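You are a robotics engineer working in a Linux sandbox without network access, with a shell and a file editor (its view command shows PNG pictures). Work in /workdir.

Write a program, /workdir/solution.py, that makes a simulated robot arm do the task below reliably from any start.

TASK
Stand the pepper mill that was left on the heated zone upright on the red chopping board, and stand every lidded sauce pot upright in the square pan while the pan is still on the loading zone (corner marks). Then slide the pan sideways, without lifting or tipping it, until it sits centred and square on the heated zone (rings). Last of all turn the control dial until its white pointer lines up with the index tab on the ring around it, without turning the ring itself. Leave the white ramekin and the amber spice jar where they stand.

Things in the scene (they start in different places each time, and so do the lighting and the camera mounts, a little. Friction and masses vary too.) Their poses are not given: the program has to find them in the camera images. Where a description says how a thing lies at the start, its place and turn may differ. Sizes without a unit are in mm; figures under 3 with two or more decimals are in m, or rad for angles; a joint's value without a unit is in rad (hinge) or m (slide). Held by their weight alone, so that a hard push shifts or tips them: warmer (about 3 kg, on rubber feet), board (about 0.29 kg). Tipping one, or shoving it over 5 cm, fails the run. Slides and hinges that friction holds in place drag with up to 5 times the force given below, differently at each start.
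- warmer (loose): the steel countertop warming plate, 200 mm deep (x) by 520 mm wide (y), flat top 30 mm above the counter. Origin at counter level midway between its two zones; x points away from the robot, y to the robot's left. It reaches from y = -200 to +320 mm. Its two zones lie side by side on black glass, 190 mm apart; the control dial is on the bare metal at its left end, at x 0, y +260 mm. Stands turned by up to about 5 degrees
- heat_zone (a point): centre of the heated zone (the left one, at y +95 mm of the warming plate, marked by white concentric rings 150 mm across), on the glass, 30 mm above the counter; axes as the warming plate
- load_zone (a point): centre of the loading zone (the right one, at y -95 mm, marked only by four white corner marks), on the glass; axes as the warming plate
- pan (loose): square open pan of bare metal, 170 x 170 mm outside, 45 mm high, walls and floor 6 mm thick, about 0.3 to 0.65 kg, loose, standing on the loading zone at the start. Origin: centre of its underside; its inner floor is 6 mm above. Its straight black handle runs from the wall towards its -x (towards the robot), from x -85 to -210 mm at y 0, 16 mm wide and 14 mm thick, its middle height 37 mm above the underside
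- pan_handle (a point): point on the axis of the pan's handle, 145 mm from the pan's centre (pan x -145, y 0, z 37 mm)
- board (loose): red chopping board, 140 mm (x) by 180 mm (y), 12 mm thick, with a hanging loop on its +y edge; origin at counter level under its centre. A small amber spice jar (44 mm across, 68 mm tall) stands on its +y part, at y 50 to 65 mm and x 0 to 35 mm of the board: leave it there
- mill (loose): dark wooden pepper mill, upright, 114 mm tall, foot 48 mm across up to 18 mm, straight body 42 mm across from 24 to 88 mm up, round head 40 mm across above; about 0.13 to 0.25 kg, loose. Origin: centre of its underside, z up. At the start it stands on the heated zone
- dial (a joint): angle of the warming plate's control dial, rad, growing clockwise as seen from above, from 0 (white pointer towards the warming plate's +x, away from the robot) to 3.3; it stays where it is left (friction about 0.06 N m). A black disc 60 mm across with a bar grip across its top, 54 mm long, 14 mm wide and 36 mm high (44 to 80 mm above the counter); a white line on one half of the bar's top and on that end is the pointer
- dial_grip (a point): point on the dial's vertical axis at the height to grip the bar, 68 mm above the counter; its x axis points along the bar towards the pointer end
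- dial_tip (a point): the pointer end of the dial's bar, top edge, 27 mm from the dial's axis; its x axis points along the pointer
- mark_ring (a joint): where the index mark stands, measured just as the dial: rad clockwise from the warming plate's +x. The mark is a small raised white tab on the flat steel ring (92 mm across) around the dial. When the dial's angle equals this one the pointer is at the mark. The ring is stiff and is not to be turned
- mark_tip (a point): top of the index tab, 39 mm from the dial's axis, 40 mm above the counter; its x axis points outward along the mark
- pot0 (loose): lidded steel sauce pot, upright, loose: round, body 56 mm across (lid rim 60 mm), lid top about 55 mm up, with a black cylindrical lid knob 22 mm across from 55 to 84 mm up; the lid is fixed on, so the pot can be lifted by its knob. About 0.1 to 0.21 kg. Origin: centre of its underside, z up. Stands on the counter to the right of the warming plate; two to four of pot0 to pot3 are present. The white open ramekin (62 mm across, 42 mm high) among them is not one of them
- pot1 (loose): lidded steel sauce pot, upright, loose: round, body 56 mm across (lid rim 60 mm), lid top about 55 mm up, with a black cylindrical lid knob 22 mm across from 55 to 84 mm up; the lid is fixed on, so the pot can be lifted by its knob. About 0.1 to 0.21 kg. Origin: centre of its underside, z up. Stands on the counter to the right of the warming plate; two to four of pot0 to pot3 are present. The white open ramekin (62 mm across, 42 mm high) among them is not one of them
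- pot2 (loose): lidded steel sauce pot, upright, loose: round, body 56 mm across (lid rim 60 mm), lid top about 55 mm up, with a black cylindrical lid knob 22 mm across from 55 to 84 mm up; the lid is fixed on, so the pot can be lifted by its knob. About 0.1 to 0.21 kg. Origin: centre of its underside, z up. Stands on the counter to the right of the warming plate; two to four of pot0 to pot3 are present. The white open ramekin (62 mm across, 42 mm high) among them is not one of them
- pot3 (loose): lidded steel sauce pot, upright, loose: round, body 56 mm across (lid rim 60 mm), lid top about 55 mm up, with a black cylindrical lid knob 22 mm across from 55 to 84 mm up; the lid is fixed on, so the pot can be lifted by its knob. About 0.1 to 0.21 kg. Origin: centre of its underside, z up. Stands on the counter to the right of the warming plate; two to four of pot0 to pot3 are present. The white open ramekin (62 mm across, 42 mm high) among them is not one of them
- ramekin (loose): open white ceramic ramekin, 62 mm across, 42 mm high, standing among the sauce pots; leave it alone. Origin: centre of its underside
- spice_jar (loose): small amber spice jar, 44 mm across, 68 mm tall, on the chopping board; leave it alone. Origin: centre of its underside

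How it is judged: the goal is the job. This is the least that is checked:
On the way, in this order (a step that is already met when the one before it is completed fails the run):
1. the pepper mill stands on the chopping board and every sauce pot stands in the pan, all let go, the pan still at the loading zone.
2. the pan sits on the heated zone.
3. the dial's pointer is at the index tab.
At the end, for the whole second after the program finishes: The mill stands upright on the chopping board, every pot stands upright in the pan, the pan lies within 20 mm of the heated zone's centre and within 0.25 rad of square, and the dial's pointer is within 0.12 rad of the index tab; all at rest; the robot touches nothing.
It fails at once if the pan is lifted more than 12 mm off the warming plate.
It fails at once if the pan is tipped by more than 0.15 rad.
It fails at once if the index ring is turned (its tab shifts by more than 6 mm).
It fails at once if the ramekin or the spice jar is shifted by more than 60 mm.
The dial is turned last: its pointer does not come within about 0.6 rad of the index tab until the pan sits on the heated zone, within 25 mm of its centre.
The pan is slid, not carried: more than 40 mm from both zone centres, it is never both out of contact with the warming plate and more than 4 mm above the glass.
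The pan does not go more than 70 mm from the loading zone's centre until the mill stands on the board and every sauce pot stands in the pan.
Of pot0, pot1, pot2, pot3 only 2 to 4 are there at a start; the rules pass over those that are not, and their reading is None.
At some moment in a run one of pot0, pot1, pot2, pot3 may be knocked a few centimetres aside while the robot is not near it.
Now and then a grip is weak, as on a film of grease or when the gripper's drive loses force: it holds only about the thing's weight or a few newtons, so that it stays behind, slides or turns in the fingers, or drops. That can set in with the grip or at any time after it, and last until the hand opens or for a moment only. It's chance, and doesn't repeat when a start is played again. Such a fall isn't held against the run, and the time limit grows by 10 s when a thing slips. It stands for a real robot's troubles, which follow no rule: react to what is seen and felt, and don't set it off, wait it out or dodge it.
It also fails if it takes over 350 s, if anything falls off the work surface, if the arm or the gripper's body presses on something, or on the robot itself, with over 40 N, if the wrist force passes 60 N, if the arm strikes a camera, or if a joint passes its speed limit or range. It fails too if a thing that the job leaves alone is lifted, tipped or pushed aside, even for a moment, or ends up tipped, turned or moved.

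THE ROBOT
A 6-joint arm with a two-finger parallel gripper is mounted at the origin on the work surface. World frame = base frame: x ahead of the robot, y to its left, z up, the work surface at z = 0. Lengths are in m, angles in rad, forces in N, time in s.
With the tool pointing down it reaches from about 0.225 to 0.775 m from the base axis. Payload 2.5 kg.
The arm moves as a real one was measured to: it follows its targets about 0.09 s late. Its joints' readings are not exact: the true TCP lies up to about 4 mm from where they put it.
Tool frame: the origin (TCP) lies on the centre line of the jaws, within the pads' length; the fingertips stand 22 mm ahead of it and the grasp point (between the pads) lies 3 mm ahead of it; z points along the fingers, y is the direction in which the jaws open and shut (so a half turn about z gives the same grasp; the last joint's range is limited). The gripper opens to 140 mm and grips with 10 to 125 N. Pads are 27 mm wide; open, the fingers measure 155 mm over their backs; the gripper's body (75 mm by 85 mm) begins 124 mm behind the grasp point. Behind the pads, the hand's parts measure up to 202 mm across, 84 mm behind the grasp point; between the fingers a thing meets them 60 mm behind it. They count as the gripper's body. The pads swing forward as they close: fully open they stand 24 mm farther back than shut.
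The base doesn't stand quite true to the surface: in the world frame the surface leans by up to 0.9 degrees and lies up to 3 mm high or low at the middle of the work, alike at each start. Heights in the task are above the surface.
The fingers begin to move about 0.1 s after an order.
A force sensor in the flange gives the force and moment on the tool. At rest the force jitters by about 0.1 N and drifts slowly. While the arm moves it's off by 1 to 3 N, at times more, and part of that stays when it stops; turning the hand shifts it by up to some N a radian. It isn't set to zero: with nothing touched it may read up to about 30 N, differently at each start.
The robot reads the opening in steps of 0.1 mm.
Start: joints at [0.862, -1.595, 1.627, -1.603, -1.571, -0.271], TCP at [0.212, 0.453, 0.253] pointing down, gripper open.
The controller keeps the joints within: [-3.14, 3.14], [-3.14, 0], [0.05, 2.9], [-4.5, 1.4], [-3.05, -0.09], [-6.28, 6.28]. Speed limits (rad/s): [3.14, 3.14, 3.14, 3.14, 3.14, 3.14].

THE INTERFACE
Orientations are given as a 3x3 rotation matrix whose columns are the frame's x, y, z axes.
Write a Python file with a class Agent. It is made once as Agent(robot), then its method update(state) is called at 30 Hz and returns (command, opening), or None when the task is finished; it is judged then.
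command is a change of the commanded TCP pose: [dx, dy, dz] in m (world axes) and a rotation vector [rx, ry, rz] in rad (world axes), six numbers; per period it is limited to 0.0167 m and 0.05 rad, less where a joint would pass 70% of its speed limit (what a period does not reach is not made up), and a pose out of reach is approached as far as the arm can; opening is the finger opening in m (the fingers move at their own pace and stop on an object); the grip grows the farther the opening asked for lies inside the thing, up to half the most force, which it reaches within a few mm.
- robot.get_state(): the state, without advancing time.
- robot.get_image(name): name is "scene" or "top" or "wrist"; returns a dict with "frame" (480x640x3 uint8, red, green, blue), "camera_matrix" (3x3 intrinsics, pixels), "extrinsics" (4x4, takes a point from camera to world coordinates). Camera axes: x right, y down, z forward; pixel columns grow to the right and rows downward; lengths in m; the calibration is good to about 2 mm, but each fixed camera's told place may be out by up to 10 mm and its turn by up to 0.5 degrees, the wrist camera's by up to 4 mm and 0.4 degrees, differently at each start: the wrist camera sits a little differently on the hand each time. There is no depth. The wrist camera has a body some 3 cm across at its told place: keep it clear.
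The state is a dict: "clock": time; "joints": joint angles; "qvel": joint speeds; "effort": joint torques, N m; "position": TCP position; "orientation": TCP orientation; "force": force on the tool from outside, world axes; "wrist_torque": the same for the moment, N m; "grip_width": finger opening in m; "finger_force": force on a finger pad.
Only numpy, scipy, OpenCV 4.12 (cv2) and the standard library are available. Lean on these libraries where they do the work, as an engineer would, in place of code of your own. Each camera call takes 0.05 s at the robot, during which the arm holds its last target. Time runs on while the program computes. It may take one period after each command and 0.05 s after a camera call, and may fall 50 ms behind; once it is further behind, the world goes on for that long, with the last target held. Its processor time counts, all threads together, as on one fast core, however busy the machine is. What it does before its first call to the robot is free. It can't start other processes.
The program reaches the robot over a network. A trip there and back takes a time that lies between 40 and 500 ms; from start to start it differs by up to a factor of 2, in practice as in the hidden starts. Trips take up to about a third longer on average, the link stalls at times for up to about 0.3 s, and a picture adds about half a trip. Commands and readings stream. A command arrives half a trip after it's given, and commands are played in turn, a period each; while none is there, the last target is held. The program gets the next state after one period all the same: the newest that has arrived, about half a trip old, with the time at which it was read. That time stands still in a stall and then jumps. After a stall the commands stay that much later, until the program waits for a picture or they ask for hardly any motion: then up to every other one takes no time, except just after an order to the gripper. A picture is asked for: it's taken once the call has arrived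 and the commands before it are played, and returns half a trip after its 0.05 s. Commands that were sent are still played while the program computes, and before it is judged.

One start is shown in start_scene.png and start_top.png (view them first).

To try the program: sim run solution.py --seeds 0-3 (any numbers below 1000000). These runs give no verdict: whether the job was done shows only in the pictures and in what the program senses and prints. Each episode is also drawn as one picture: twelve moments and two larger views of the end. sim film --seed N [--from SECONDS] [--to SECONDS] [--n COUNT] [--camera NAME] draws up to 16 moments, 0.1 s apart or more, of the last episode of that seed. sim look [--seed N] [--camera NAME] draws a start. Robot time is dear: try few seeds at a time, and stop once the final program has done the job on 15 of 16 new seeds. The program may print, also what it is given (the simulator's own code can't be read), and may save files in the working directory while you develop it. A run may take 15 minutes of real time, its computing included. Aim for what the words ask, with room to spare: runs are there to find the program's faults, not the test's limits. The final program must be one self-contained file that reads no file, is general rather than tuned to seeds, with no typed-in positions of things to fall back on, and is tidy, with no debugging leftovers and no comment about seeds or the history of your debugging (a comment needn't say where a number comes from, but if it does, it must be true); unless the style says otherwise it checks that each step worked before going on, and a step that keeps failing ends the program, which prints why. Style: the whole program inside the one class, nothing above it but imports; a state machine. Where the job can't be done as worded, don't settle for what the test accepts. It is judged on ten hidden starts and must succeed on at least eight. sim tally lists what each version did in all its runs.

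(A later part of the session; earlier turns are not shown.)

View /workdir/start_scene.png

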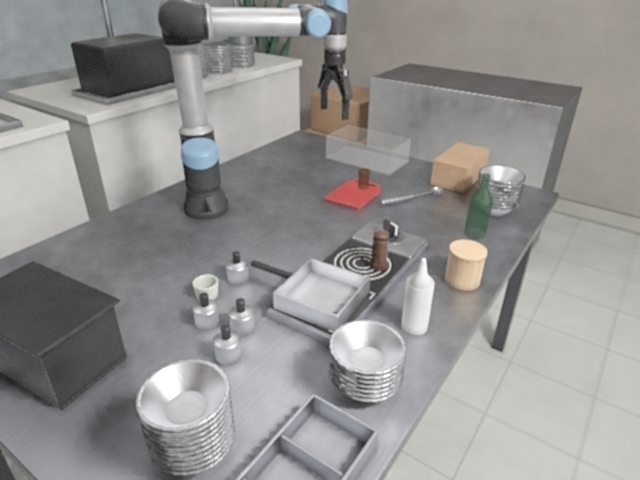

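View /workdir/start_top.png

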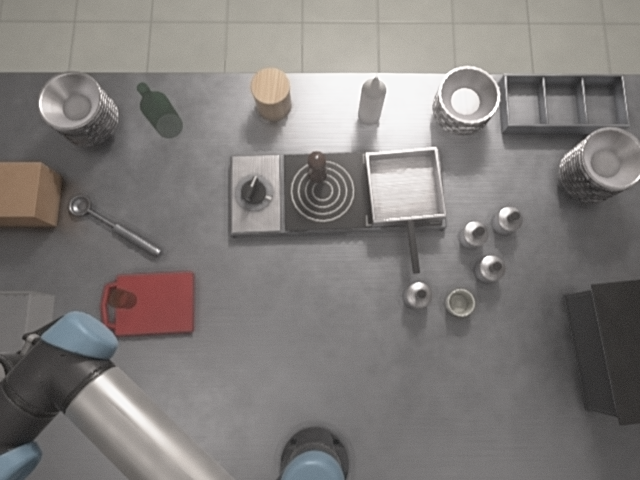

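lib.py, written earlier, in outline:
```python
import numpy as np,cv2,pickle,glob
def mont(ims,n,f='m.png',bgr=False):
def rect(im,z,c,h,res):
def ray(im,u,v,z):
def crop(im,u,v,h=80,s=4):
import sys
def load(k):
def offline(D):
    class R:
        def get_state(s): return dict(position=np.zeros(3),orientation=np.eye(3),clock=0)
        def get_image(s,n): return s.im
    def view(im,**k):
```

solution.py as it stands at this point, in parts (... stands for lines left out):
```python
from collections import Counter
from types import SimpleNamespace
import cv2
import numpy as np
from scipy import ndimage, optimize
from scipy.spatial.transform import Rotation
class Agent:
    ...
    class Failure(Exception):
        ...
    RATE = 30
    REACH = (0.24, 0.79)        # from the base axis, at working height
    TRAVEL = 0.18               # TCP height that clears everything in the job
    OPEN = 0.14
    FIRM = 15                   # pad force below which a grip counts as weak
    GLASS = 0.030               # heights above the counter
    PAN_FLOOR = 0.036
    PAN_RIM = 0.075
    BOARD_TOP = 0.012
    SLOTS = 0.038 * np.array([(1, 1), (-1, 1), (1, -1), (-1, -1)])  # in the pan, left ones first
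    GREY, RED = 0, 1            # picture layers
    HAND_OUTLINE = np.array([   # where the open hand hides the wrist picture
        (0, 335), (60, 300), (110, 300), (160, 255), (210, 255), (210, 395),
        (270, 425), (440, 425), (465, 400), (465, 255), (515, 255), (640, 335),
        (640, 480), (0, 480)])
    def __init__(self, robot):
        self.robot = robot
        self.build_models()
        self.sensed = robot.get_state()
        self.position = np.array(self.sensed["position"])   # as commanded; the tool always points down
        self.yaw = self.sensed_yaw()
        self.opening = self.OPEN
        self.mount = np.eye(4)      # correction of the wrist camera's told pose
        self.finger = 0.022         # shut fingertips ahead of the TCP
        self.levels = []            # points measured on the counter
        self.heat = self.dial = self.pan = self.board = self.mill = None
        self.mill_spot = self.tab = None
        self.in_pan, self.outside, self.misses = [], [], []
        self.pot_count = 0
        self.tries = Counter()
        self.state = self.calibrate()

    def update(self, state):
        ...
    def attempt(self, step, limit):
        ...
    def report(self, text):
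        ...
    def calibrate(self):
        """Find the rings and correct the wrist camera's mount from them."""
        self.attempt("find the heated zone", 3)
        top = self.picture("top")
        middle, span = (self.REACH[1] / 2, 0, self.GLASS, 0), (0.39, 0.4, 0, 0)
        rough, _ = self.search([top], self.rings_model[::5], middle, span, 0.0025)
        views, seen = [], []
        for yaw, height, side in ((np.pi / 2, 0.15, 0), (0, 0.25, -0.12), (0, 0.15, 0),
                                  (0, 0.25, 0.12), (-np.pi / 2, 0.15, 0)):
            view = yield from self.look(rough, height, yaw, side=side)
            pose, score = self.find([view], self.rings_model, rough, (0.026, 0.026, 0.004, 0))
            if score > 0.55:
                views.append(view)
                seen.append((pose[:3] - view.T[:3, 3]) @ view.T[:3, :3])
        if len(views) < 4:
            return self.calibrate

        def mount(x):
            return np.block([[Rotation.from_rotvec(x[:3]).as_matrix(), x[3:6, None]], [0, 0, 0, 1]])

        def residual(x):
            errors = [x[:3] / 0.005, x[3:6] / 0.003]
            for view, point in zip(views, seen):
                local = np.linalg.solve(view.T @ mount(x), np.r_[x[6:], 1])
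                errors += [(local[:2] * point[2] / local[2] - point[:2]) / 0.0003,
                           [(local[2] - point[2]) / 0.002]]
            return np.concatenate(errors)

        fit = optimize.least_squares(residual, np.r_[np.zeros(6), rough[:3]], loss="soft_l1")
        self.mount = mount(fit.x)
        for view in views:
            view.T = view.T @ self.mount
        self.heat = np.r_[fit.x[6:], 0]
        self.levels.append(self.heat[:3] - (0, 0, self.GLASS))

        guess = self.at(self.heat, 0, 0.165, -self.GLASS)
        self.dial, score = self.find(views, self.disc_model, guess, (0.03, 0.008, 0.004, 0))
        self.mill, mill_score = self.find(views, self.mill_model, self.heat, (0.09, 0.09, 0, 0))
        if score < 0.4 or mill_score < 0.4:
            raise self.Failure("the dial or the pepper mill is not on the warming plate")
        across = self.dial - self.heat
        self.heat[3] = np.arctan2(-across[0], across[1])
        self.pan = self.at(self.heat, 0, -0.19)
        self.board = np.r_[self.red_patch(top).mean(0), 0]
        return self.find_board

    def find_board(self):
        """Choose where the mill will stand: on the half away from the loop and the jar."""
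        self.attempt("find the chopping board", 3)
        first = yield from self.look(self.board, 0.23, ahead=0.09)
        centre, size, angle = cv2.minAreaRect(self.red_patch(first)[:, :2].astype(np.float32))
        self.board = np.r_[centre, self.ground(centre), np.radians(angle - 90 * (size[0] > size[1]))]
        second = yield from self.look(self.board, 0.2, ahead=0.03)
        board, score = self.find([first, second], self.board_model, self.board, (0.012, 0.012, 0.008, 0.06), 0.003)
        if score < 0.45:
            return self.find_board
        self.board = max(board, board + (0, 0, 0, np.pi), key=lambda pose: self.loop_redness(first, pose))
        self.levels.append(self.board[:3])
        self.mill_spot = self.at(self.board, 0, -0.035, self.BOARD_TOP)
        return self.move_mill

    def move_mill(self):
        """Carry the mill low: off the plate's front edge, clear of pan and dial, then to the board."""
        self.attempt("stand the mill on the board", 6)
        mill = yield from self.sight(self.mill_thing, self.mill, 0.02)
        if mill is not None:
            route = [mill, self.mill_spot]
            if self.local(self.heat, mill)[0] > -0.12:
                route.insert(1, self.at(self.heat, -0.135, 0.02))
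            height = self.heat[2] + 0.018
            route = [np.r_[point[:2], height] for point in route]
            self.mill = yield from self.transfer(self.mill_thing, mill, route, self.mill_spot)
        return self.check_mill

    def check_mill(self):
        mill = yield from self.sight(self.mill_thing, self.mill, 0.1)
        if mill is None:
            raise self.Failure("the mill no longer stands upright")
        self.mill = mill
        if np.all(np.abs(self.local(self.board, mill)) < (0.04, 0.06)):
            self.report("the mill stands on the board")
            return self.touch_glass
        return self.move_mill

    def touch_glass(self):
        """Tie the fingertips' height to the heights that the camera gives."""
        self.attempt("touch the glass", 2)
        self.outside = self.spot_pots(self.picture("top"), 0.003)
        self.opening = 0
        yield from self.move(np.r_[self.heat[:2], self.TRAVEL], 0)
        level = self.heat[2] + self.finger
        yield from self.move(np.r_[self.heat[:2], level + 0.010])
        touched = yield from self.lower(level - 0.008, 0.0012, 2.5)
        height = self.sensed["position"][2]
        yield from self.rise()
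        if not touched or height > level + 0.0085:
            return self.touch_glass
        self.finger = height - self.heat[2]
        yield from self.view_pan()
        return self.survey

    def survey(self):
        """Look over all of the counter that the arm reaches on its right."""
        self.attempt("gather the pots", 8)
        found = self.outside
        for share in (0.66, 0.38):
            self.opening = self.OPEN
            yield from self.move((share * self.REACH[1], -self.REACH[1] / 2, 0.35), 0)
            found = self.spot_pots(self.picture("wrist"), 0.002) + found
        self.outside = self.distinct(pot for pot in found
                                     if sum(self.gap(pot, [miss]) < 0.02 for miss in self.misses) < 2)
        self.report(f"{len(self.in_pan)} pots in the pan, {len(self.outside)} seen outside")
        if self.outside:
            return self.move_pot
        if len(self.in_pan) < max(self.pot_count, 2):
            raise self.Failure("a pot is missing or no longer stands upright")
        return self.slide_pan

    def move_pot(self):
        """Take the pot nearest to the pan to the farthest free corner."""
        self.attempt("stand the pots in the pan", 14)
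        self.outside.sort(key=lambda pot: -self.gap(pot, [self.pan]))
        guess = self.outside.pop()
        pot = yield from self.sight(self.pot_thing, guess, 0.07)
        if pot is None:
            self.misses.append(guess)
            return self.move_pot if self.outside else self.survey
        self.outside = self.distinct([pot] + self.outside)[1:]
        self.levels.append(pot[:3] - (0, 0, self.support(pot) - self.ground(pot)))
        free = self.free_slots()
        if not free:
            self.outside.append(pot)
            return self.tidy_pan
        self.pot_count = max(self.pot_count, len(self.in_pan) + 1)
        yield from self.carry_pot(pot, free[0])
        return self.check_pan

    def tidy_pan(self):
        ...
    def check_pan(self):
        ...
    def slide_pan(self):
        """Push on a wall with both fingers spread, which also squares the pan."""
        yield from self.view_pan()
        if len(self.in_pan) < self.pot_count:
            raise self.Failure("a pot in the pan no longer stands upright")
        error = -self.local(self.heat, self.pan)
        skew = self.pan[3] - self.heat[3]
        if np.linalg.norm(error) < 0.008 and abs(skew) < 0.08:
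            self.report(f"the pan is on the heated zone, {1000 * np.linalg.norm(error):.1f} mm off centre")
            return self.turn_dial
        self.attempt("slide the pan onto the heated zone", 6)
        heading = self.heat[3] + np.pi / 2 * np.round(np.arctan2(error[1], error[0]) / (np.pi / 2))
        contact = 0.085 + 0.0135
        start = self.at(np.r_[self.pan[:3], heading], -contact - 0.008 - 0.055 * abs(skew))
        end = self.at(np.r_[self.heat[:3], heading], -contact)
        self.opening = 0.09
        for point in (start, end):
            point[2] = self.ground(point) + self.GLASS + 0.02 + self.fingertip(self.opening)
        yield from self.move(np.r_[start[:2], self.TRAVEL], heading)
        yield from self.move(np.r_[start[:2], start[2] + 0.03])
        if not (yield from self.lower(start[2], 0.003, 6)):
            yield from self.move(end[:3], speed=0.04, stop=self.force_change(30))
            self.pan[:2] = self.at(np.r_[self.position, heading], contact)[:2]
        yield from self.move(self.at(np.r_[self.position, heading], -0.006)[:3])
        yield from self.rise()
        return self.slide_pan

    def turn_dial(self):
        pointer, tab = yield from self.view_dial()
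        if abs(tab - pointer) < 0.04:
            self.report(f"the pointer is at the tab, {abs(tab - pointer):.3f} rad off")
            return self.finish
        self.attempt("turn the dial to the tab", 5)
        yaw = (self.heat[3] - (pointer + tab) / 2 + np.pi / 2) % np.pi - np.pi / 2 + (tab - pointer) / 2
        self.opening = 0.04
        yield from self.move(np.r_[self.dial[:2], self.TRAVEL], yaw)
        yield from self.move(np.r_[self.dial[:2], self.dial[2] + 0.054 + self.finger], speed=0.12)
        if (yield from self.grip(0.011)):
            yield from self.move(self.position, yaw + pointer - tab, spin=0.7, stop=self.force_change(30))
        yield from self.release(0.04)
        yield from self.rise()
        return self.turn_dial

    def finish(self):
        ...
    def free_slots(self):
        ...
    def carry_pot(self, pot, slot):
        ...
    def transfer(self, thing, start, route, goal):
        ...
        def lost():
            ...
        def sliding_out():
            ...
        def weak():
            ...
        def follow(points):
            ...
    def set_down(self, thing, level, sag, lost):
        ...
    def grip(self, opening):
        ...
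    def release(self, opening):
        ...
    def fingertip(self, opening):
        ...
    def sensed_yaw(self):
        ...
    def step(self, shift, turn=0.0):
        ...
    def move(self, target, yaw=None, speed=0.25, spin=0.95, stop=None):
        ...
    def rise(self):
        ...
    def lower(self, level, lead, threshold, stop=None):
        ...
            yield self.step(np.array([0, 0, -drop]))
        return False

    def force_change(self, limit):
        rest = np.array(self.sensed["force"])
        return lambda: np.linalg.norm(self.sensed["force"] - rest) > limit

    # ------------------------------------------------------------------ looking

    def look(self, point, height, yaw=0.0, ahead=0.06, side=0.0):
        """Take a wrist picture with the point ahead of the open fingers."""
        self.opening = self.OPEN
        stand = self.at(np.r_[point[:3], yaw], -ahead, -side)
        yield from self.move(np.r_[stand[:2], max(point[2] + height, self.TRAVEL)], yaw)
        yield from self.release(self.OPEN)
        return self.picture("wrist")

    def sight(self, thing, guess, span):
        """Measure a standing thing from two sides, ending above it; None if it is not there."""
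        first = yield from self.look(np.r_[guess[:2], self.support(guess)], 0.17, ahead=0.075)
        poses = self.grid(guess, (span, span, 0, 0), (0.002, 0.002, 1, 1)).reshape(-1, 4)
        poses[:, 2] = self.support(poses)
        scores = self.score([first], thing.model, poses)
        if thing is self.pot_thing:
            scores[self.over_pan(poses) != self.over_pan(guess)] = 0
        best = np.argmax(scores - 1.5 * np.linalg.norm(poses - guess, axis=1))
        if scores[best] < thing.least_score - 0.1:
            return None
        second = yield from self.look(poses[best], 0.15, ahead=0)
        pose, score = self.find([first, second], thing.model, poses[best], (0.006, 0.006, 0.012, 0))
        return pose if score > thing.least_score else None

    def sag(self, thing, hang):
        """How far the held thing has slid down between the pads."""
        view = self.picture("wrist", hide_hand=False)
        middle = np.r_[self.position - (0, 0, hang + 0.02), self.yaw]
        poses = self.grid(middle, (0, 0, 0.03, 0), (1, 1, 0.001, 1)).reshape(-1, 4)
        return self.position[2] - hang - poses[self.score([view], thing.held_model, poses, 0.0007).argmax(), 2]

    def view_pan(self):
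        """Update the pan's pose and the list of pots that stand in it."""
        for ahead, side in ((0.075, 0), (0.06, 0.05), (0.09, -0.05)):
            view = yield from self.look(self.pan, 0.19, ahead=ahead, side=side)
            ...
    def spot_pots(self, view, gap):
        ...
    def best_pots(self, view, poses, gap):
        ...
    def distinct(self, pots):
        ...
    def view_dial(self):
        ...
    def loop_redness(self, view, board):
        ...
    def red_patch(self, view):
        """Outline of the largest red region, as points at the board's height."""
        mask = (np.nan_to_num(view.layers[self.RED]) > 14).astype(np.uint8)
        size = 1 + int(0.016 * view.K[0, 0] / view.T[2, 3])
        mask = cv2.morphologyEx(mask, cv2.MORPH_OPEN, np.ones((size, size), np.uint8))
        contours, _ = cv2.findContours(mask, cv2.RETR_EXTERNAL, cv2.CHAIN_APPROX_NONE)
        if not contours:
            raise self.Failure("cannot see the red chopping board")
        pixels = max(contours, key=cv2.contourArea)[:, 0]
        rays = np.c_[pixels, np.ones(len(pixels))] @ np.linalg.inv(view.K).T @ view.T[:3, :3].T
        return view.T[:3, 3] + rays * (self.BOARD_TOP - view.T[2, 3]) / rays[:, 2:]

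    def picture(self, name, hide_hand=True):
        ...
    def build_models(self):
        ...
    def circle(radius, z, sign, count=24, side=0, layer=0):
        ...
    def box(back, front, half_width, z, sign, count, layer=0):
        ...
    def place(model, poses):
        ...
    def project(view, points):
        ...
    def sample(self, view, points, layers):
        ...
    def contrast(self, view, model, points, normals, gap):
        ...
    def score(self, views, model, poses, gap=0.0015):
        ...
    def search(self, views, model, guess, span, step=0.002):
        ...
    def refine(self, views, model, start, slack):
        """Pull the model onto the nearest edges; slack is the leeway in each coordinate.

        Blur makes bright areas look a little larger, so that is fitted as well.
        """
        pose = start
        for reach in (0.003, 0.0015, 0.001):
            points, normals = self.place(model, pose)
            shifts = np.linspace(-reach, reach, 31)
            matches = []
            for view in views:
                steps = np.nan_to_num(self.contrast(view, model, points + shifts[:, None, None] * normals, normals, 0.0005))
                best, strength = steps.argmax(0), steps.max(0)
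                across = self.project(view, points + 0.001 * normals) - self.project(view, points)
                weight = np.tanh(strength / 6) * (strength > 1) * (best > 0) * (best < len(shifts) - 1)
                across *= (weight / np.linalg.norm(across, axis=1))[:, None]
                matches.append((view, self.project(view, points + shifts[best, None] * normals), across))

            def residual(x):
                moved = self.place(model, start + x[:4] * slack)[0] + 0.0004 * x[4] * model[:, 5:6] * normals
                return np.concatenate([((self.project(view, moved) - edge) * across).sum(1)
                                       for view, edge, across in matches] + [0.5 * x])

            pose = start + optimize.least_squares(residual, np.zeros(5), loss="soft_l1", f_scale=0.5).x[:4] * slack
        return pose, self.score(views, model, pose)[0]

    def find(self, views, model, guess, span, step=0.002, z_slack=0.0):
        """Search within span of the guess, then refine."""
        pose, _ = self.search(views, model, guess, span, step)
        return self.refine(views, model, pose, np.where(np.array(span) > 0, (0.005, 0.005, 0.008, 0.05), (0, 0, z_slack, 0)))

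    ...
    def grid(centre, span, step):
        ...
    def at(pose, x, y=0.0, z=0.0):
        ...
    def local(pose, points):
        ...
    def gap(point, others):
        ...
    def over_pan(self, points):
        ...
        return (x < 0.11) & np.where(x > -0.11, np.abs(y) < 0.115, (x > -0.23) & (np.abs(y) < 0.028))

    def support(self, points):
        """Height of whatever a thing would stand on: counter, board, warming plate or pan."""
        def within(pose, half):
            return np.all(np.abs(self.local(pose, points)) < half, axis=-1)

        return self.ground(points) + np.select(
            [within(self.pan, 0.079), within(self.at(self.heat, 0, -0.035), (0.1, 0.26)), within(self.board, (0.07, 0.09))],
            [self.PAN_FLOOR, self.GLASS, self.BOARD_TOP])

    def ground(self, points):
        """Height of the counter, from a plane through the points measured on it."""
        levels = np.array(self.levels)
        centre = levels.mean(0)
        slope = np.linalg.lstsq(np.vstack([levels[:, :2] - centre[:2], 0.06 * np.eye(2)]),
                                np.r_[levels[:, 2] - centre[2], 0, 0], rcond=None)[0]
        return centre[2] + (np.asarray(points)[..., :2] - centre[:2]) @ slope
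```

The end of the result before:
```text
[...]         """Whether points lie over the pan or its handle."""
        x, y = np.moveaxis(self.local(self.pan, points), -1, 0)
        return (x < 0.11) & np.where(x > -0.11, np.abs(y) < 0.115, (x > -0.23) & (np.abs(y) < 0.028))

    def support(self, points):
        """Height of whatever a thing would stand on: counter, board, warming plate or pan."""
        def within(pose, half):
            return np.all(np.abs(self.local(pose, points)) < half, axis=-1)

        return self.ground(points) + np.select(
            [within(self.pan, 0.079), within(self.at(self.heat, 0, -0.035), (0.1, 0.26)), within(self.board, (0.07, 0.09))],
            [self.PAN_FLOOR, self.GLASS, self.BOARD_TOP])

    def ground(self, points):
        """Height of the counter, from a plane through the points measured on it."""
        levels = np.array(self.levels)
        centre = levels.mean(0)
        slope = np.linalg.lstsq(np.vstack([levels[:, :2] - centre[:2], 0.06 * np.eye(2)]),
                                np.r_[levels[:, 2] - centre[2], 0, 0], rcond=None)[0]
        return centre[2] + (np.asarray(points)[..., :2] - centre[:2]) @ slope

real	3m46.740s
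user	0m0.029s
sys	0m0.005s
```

```bash
cd /workdir; cat > t7.py <<'E'
from lib import *
o=[];o2=[]
for f in sorted(glob.glob('d/r_*.pkl')):
    try: D=load(f[4:-4])
    except Exception: continue
    a,view=offline(D); L=D['log']
    def V(im):
        a.mount=im['mount']; return view(im)
    i=next(i for i,x in enumerate(L) if any(f[0]=='board_model' for f in x['fits']))
    P=np.array([a.at(a.board,x,y,.012)[:3] for x in np.linspace(-.06,.06,9) for y in np.linspace(-.08,.02,9)])
    r=[np.nanmin(a.sample(V(L[k]),P,np.ones(len(P)))) for k in (0,i-1)]
    out=f"{f[4:-4]} boardmin {r[0]:.1f} {r[1]:.1f}"
    j=next((i for i,x in enumerate(L) if any(f[0]=='tab_model' for f in x['fits'])),None)
    if j:
        t=[f for f in L[j]['fits'] if f[0]=='tab_model'][0][2]; vs=[V(x) for x in L[j-2:j+1]]
        G=a.grid(np.r_[t[:3],a.heat[3]-1.65],(0,0,0,1.9),(1,1,1,.02)).reshape(-1,4); s=a.score(vs,a.tab_model,G)
        out+=f" tab {s.max():.2f} second {s[np.abs(G[:,3]-t[3])>.15].max():.2f} per view {[round(float(a.score([v],a.tab_model,t)[0]),2) for v in vs]} ang {a.heat[3]-t[3]:.2f}"
        im=L[-4]; u=a.project(V(im),a.dial[:3]+[0,0,.06]); o.append(crop(im,*map(float,u),70,2.5))
    out+=' '+str([(x[0][:4],round(float(x[3]),2)) for im in L[:14] for x in im['fits'] if x[0] in('disc_model','mill_model')][:4])
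    print(out)
mont(o,5)
D=load(260283);a,view=offline(D);mont([drawn(a,view,i) for i in D['log'] if 70<i['t']<80][:4],2,'m2.png')
E
python3 t7.py
```

View /workdir/m.png

View /workdir/m2.png

```text
223492 boardmin 19.0 20.9 tab 1.00 second 0.51 per view [0.99, 1.0, 1.0] ang 2.13 [('disc', 0.49), ('mill', 0.84), ('mill', 0.84), ('mill', 0.93)]
227637 boardmin 7.2 21.0 tab 0.95 second 0.48 per view [0.98, 0.89, 0.97] ang 2.52 [('disc', 0.5), ('mill', 0.68), ('mill', 0.72), ('mill', 0.92)]
229506 boardmin 17.6 19.7 tab 0.90 second 0.30 per view [0.95, 0.94, 0.82] ang 2.64 [('disc', 0.49), ('mill', 0.72), ('mill', 0.77), ('mill', 0.94)]
234442 boardmin 12.7 19.3 tab 0.85 second 0.30 per view [0.95, 0.97, 0.6] ang 2.54 [('disc', 0.49), ('mill', 0.76), ('mill', 0.78), ('mill', 0.81)]
239707 boardmin 15.3 21.9 tab 1.00 second 0.52 per view [1.0, 1.0, 1.0] ang 2.44 [('disc', 0.52), ('mill', 0.78), ('mill', 0.84), ('mill', 0.89)]
242530 boardmin 4.2 20.1 tab 1.00 second 0.47 per view [1.0, 1.0, 0.99] ang 2.72 [('disc', 0.56), ('mill', 0.77), ('mill', 0.82), ('mill', 0.88)]
242583 boardmin 1.5 16.8 tab 0.97 second 0.53 per view [0.99, 0.92, 0.99] ang 2.65 [('disc', 0.55), ('mill', 0.68), ('mill', 0.79), ('mill', 0.82)]
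247221 boardmin 12.0 19.8 tab 1.00 second 0.50 per view [1.0, 1.0, 1.0] ang 2.09 [('disc', 0.52), ('mill', 0.72), ('mill', 0.75), ('mill', 0.93)]
255094 boardmin 16.0 19.6 tab 1.00 second 0.37 per view [1.0, 1.0, 0.99] ang 2.28 [('disc', 0.54), ('mill', 0.75), ('mill', 0.79), ('mill', 0.91)]
260283 boardmin 14.5 17.1 tab 0.99 second 0.48 per view [0.97, 1.0, 0.99] ang 2.08 [('disc', 0.55), ('mill', 0.64), ('mill', 0.73), ('mill', 0.71)]
261581 boardmin 15.2 21.8 tab 0.79 second 0.32 per view [0.93, 0.98, 0.42] ang 2.35 [('disc', 0.53), ('mill', 0.79), ('mill', 0.85), ('mill', 0.91)]
263900 boardmin 2.4 17.7 tab 0.97 second 0.43 per view [0.99, 0.97, 0.96] ang 2.25 [('disc', 0.58), ('mill', 0.77), ('mill', 0.82), ('mill', 0.88)]
265083 boardmin 17.6 21.8 tab 0.95 second 0.39 per view [0.98, 0.98, 0.93] ang 2.54 [('disc', 0.52), ('mill', 0.71), ('mill', 0.75), ('mill', 0.92)]
266776 boardmin 14.7 20.2 tab 0.98 second 0.50 per view [1.0, 0.96, 0.98] ang 2.32 [('disc', 0.53), ('mill', 0.78), ('mill', 0.82), ('mill', 0.88)]
```

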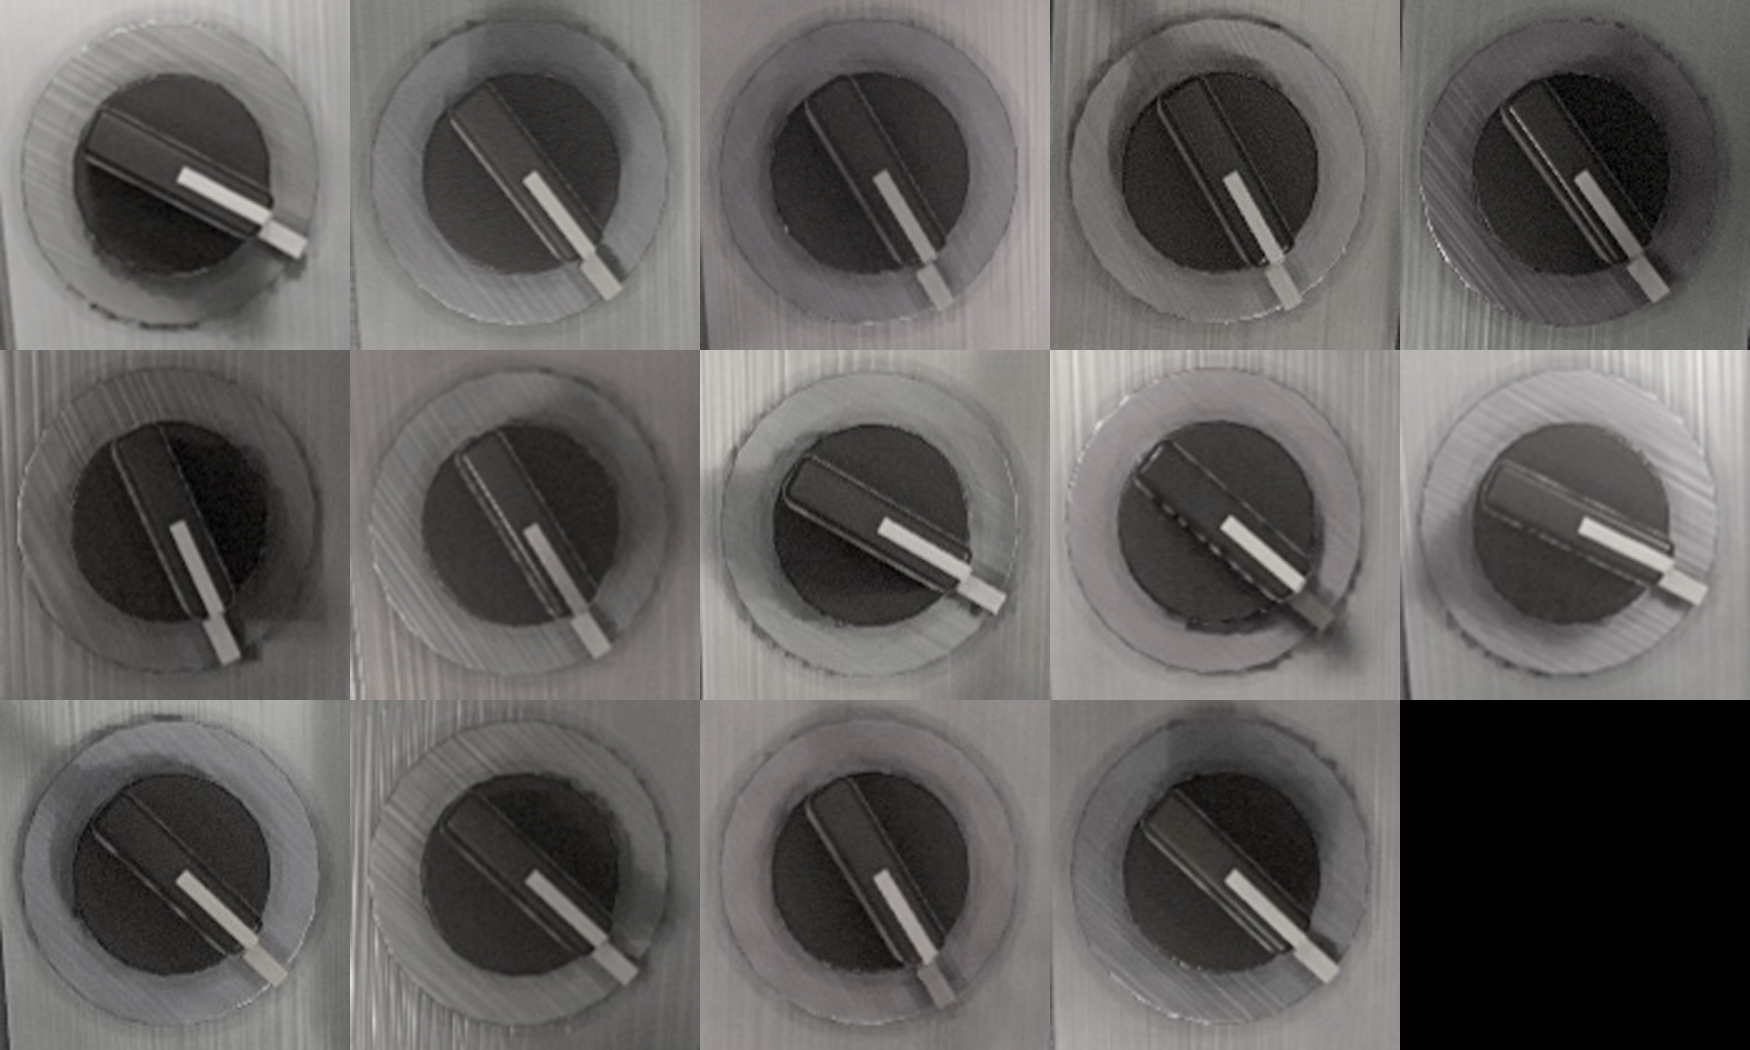

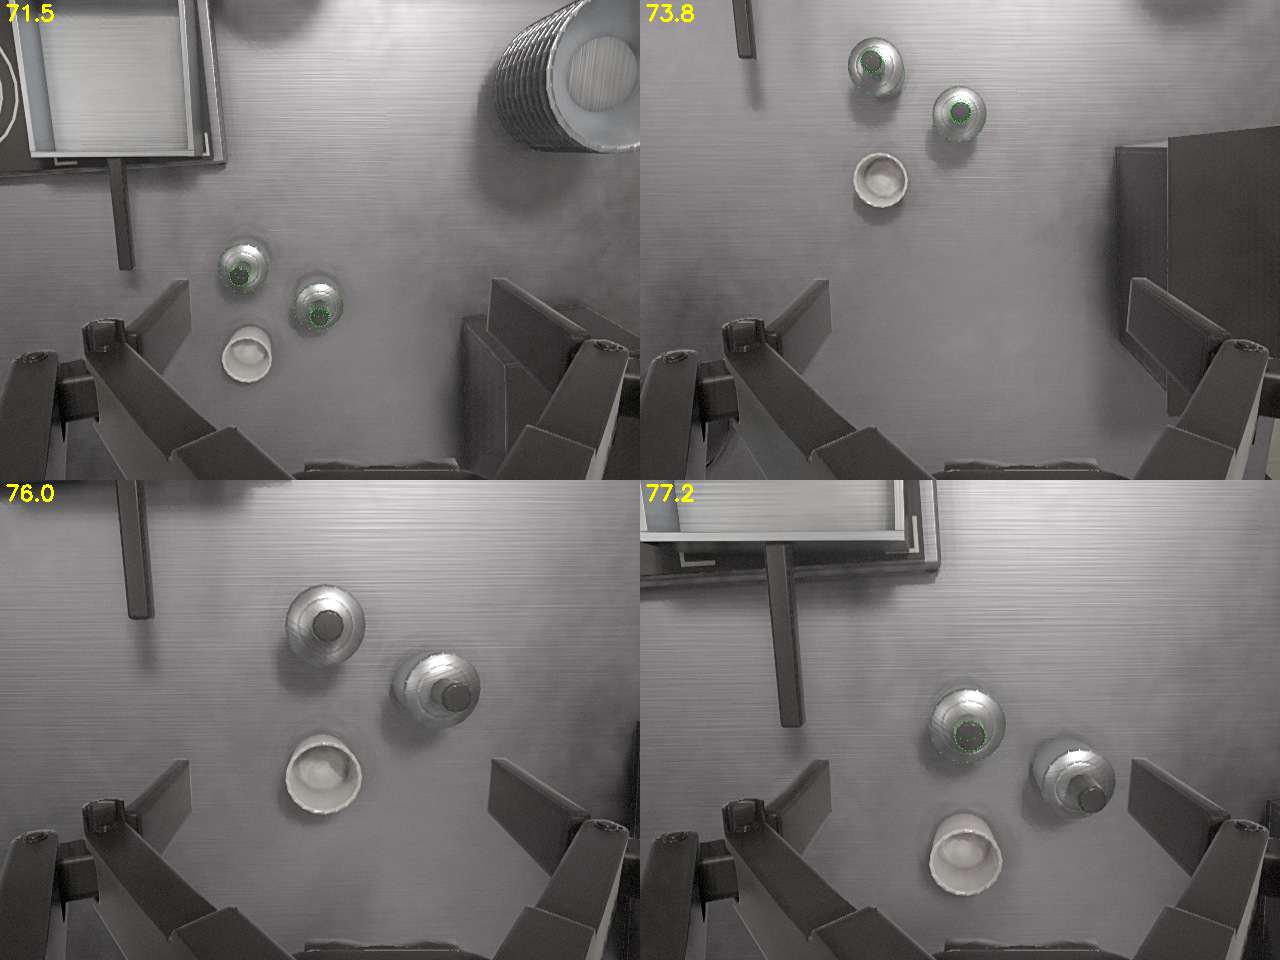

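```bash
cd /workdir; python3 - <<'E'
s=open('solution.py').read()
def rep(a,b,n=1):
    global s
    assert s.count(a)==n,(a,s.count(a)); s=s.replace(a,b)
def block(a,b,new):
    global s
    i=s.index(a);j=s.index(b,i); s=s[:i]+new+s[j:]
rep("if score < 0.4 or mill_score < 0.4:","if score < 0.3 or mill_score < 0.35:")
rep('"the dial or the pepper mill is not on the warming plate"','"cannot find the dial and the pepper mill on the warming plate"')
rep("self.RED]) > 14)","self.RED]) > 12)")
rep('''        self.mill_spot = self.at(self.board, 0, -0.035, self.BOARD_TOP)
''','')
rep("        self.heat = self.dial = self.pan = self.board = self.mill = None\n        self.mill_spot = self.tab = None\n","        self.heat = self.dial = self.tab = self.pan = self.board = self.mill = None\n")
rep("        self.in_pan, self.outside, self.misses = [], [], []\n        self.pot_count = 0\n","""        self.in_pan = []            # pots standing in the pan
        self.outside = []           # sightings of pots still to fetch
        self.misses = []            # sightings that a close look did not bear out
        self.pot_count = 0          # pots known to exist
""")
rep('"""Choose where the mill will stand: on the half away from the loop and the jar."""','"""Measure the board; its loop tells at which end the jar stands."""')
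rep("            route = [mill, self.mill_spot]\n","            spot = self.at(self.board, 0, -0.035, self.BOARD_TOP)\n            route = [mill, spot]\n")
rep("mill, route, self.mill_spot)","mill, route, spot)")
rep('''            return self.touch_glass
        return self.move_mill
''','''            return self.touch_glass
        view = yield from self.look(self.board, 0.23, ahead=0.09)   # the slipping mill may have nudged it
        board, score = self.find([view], self.board_model, self.board, (0.04, 0.04, 0, 0.2), 0.003)
        if score > 0.45:
            self.board = board
        return self.move_mill
''')
block("        self.outside = self.distinct(pot for pot in found","        self.report(f\"{len(self.in_pan)} pots in","        self.outside = self.distinct(pot for pot in found if self.gap(pot, self.misses) > 0.02)\n")
block("    def sight(","    def sag(",'''    def sight(self, thing, guess, span):
        """Measure a standing thing from two places, ending above it; None if it is not there.

        In case of glare it is tried again with the hand turned.
        """
        poses = self.grid(guess, (span, span, 0, 0), (0.002, 0.002, 1, 1)).reshape(-1, 4)
        poses[:, 2] = self.support(poses)
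        if thing is self.pot_thing:
            poses = poses[self.over_pan(poses) == self.over_pan(guess)]
        for yaw in (0, -np.pi / 2):
            first = yield from self.look(np.r_[guess[:2], self.support(guess)], 0.17, yaw, ahead=0.075)
            scores = self.score([first], thing.model, poses)
            best = np.argmax(scores - 1.5 * np.linalg.norm(poses - guess, axis=1))
            if scores[best] > thing.least_score - 0.1:
                second = yield from self.look(poses[best], 0.15, yaw, ahead=0)
                pose, score = self.find([first, second], thing.model, poses[best], (0.006, 0.006, 0.012, 0))
                if score > thing.least_score:
                    return pose
        return None

''')
rep('''                steps = np.nan_to_num(self.contrast(view, model, points + shifts[:, None, None] * normals, normals, 0.0005))
''','''                steps = np.nan_to_num(self.contrast(view, model, probes, normals, 0.0005))
''')
rep("            matches = []\n","            probes = points + shifts[:, None, None] * normals\n            matches = []\n")
rep('''        return self.refine(views, model, pose, np.where(np.array(span) > 0, (0.005, 0.005, 0.008, 0.05), (0, 0, z_slack, 0)))
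''','''        slack = np.where(np.array(span) > 0, (0.005, 0.005, 0.008, 0.05), (0, 0, z_slack, 0))
        return self.refine(views, model, pose, slack)
''')
block("        return self.ground(points) + np.select(","    def ground",'''        warmer = self.at(self.heat, 0, -0.035)
        return self.ground(points) + np.select(
            [within(self.pan, 0.079), within(warmer, (0.1, 0.26)), within(self.board, (0.07, 0.09))],
            [self.PAN_FLOOR, self.GLASS, self.BOARD_TOP])

''')
rep('''    def turn_dial(self):
''','''    def turn_dial(self):
        """Grip the bar and turn it by what is left, until a look shows it at the tab."""
''')
rep("        contact = 0.085 + 0.0135\n","        contact = 0.085 + 0.0135    # half the pan and half a pad\n")
rep("the farthest free corner.","a free corner.")
rep("    # ------------------------------------------------------------------ looking","    # ----------------------------------------------------------------- looking")
open('solution.py','w').write(s)
E
awk 'length>120' solution.py; python3 -c "
from lib import *
for f in sorted(glob.glob('d/r_*.pkl')):
    try: D=load(f[4:-4])
    except Exception: continue
    a,view=offline(D);v=view(D['log'][0]);print((a.red_patch(v).mean(0)[:2]-a.board[:2]).round(3),end=' ')
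    m=cv2.morphologyEx((v.layers[1]>12).astype(np.uint8),cv2.MORPH_OPEN,np.ones((7,7)));print(np.sort(cv2.connectedComponentsWithStats(m)[2][1:,4])[::-1][:3], np.percentile(v.layers[1][150:230,:40],90).round(1))
"; sed -n 300,470p solution.py
```

```text
[-0.002 -0.002] [4399] 5.5
[0.002 0.01 ] [4253] 7.0
[-0.003 -0.002] [4198] 6.2
[-0.01  -0.002] [4082] 6.9
[ 0.004 -0.003] [4385] 6.0
[ 0.01  -0.002] [4030] 6.4
[0.017 0.001] [4109] 6.6
[0.006 0.005] [4401] 6.3
[ 0.002 -0.007] [4465] 6.0
[-0.003  0.011] [4626   80] 6.1
[ 0.007 -0.001] [4606] 6.6
[ 0.015 -0.036] [1755] 5.8
[-0.002  0.007] [4485] 6.0
[ 0.004 -0.001] [4154] 6.8
        if not self.over_pan(left):
            self.outside.append(left)

    def transfer(self, thing, start, route, goal):
        """Carry a standing thing from start to goal; return about where it was left.

        Its underside follows the level route. If the grip gives way during the
        lift the thing is put back; if it slides far down later, it is set down there.
        """
        hang = thing.grip_height + self.fingertip(thing.width)
        route = np.array(route) + (0, 0, hang)
        clear = thing.width + 0.02

        def lost():
            return self.sensed["grip_width"] < thing.width - 0.006

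        def sliding_out():
            return self.sensed["grip_width"] < thing.least_width

        def weak():
            return self.sensed["finger_force"] < self.FIRM

        def follow(points):
            for point in points:
                if not sliding_out():
                    yield from self.move(point, speed=thing.speed, stop=sliding_out)

        self.opening = clear
        yield from self.move(np.r_[start[:2], self.position[2]])
        yield from self.move(np.r_[start[:2], start[2] + hang], speed=0.12)
        yield from self.grip(thing.width - 0.01)
        yield from self.move(route[0], speed=0.1, stop=weak)
        sag = 0 if lost() else max(self.sag(thing, hang), 0)
        if weak() or sag > 0.0045 or self.position[2] < route[0, 2] - 0.002:
            self.report(f"the grip on the {thing.name} is weak")
            yield from self.set_down(thing, start[2] + hang, sag, lost)
        else:
            yield from follow(route[1:])
            level = goal[2] if self.gap(self.position, [goal]) < 0.01 else self.support(self.position)
            if not (yield from self.set_down(thing, level + hang, sag, lost)):
                self.report(f"the place for the {thing.name} is blocked")
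                yield from follow(route[::-1])
                yield from self.set_down(thing, start[2] + hang, sag, lost)
        if lost():
            self.report(f"the {thing.name} left the fingers")
        left = np.r_[self.position[:2], self.support(self.position), 0]
        yield from self.release(clear)
        yield from self.rise()
        return left

    def set_down(self, thing, level, sag, lost):
        """Lower by feel; false if it lands higher than a slip can explain."""
        if not (yield from self.lower(level + sag + 0.003, 0.003, 6, lost)):
            yield from self.lower(level - 0.005, 0.0012, 2.5, lost)
        return lost() or self.position[2] < level + thing.height - thing.grip_height

    def grip(self, opening):
        """Close until the fingers stop; true if they hold something firmly."""
        self.opening = opening
        arrived = np.inf
        for _ in range(2 * self.RATE):
            yield np.zeros(6)
            if self.sensed["grip_width"] < opening + 0.012:
                arrived = min(arrived, self.sensed["clock"])
            if self.sensed["clock"] > arrived + 0.2:
                break
        return self.sensed["finger_force"] > self.FIRM

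    def release(self, opening):
        self.opening = opening
        for _ in range(2 * self.RATE):
            yield np.zeros(6)
            if abs(self.sensed["grip_width"] - opening) < 0.002:
                break

    def fingertip(self, opening):
        """How far the fingertips stand ahead of the TCP at this opening."""
        return self.finger - 0.024 * (opening / self.OPEN) ** 2.4

    # ------------------------------------------------------------------ motion

    def sensed_yaw(self):
        x_axis = self.sensed["orientation"][:, 0]
        return np.arctan2(x_axis[1], x_axis[0])

    def step(self, shift, turn=0.0):
        self.position = self.position + shift
        self.yaw += turn
        return np.r_[shift, 0, 0, turn]

    def move(self, target, yaw=None, speed=0.25, spin=0.95, stop=None):
        """Make a smooth straight move, ending early if stop says so, and come to rest."""
        target = np.array(target, float)
        radius = np.linalg.norm(target[:2])
        farthest = self.REACH[1] - 0.35 * max(target[2] - 0.2, 0)
        target[:2] *= np.clip(radius, self.REACH[0], farthest) / radius
        shift, turn = target - self.position, 0 if yaw is None else yaw - self.yaw
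        duration = max(1.5 * np.linalg.norm(shift) / speed, 1.5 * abs(turn) / spin, 0.25)
        t = np.linspace(0, 1, int(np.ceil(duration * self.RATE)) + 1)
        for share in np.diff(3 * t ** 2 - 2 * t ** 3):
            if stop and stop():
                break
            yield self.step(share * shift, share * turn)
        for _ in range(int(1.5 * self.RATE)):
            lag = np.linalg.norm(self.sensed["position"] - self.position)
            twist = (self.sensed_yaw() - self.yaw + np.pi) % (2 * np.pi) - np.pi
            if lag < 0.0006 and abs(twist) < 0.003 and np.abs(self.sensed["qvel"]).max() < 0.02:
                return
            yield np.zeros(6)
        if lag > 0.005 or abs(twist) > 0.05:    # the controller cut the move short
            self.position, self.yaw = np.array(self.sensed["position"]), self.yaw + twist

    def rise(self):
        yield from self.move(np.r_[self.position[:2], self.TRAVEL], speed=0.2)

    def lower(self, level, lead, threshold, stop=None):
        """Descend until something is felt; true if so.

        The command never leads the reported height by more than lead, which
        bounds the contact force however late the readings come.
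        """
        rest = []
        for _ in range(5):
            yield np.zeros(6)
            rest.append(self.sensed["force"][2])
        for _ in range(25 * self.RATE):
            height = self.sensed["position"][2]
            if self.sensed["force"][2] - np.mean(rest) > threshold or (stop and stop()):
                yield self.step(np.array([0, 0, max(height - self.position[2], 0)]))
                return True
            if height < level + 0.0004:
                break
            drop = np.clip(self.position[2] - max(height - lead, level), 0, lead / 8)
            yield self.step(np.array([0, 0, -drop]))
        return False

    def force_change(self, limit):
        rest = np.array(self.sensed["force"])
        return lambda: np.linalg.norm(self.sensed["force"] - rest) > limit

    # ----------------------------------------------------------------- looking

    def look(self, point, height, yaw=0.0, ahead=0.06, side=0.0):
        """Take a wrist picture with the point ahead of the open fingers."""
        self.opening = self.OPEN
        stand = self.at(np.r_[point[:3], yaw], -ahead, -side)
        yield from self.move(np.r_[stand[:2], max(point[2] + height, self.TRAVEL)], yaw)
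        yield from self.release(self.OPEN)
        return self.picture("wrist")

    def sight(self, thing, guess, span):
        """Measure a standing thing from two places, ending above it; None if it is not there.

        In case of glare it is tried again with the hand turned.
        """
        poses = self.grid(guess, (span, span, 0, 0), (0.002, 0.002, 1, 1)).reshape(-1, 4)
        poses[:, 2] = self.support(poses)
        if thing is self.pot_thing:
            poses = poses[self.over_pan(poses) == self.over_pan(guess)]
        for yaw in (0, -np.pi / 2):
            first = yield from self.look(np.r_[guess[:2], self.support(guess)], 0.17, yaw, ahead=0.075)
            scores = self.score([first], thing.model, poses)
            best = np.argmax(scores - 1.5 * np.linalg.norm(poses - guess, axis=1))
            if scores[best] > thing.least_score - 0.1:
                second = yield from self.look(poses[best], 0.15, yaw, ahead=0)
                pose, score = self.find([first, second], thing.model, poses[best], (0.006, 0.006, 0.012, 0))
                if score > thing.least_score:
                    return pose
        return None

    def sag(self, thing, hang):
```

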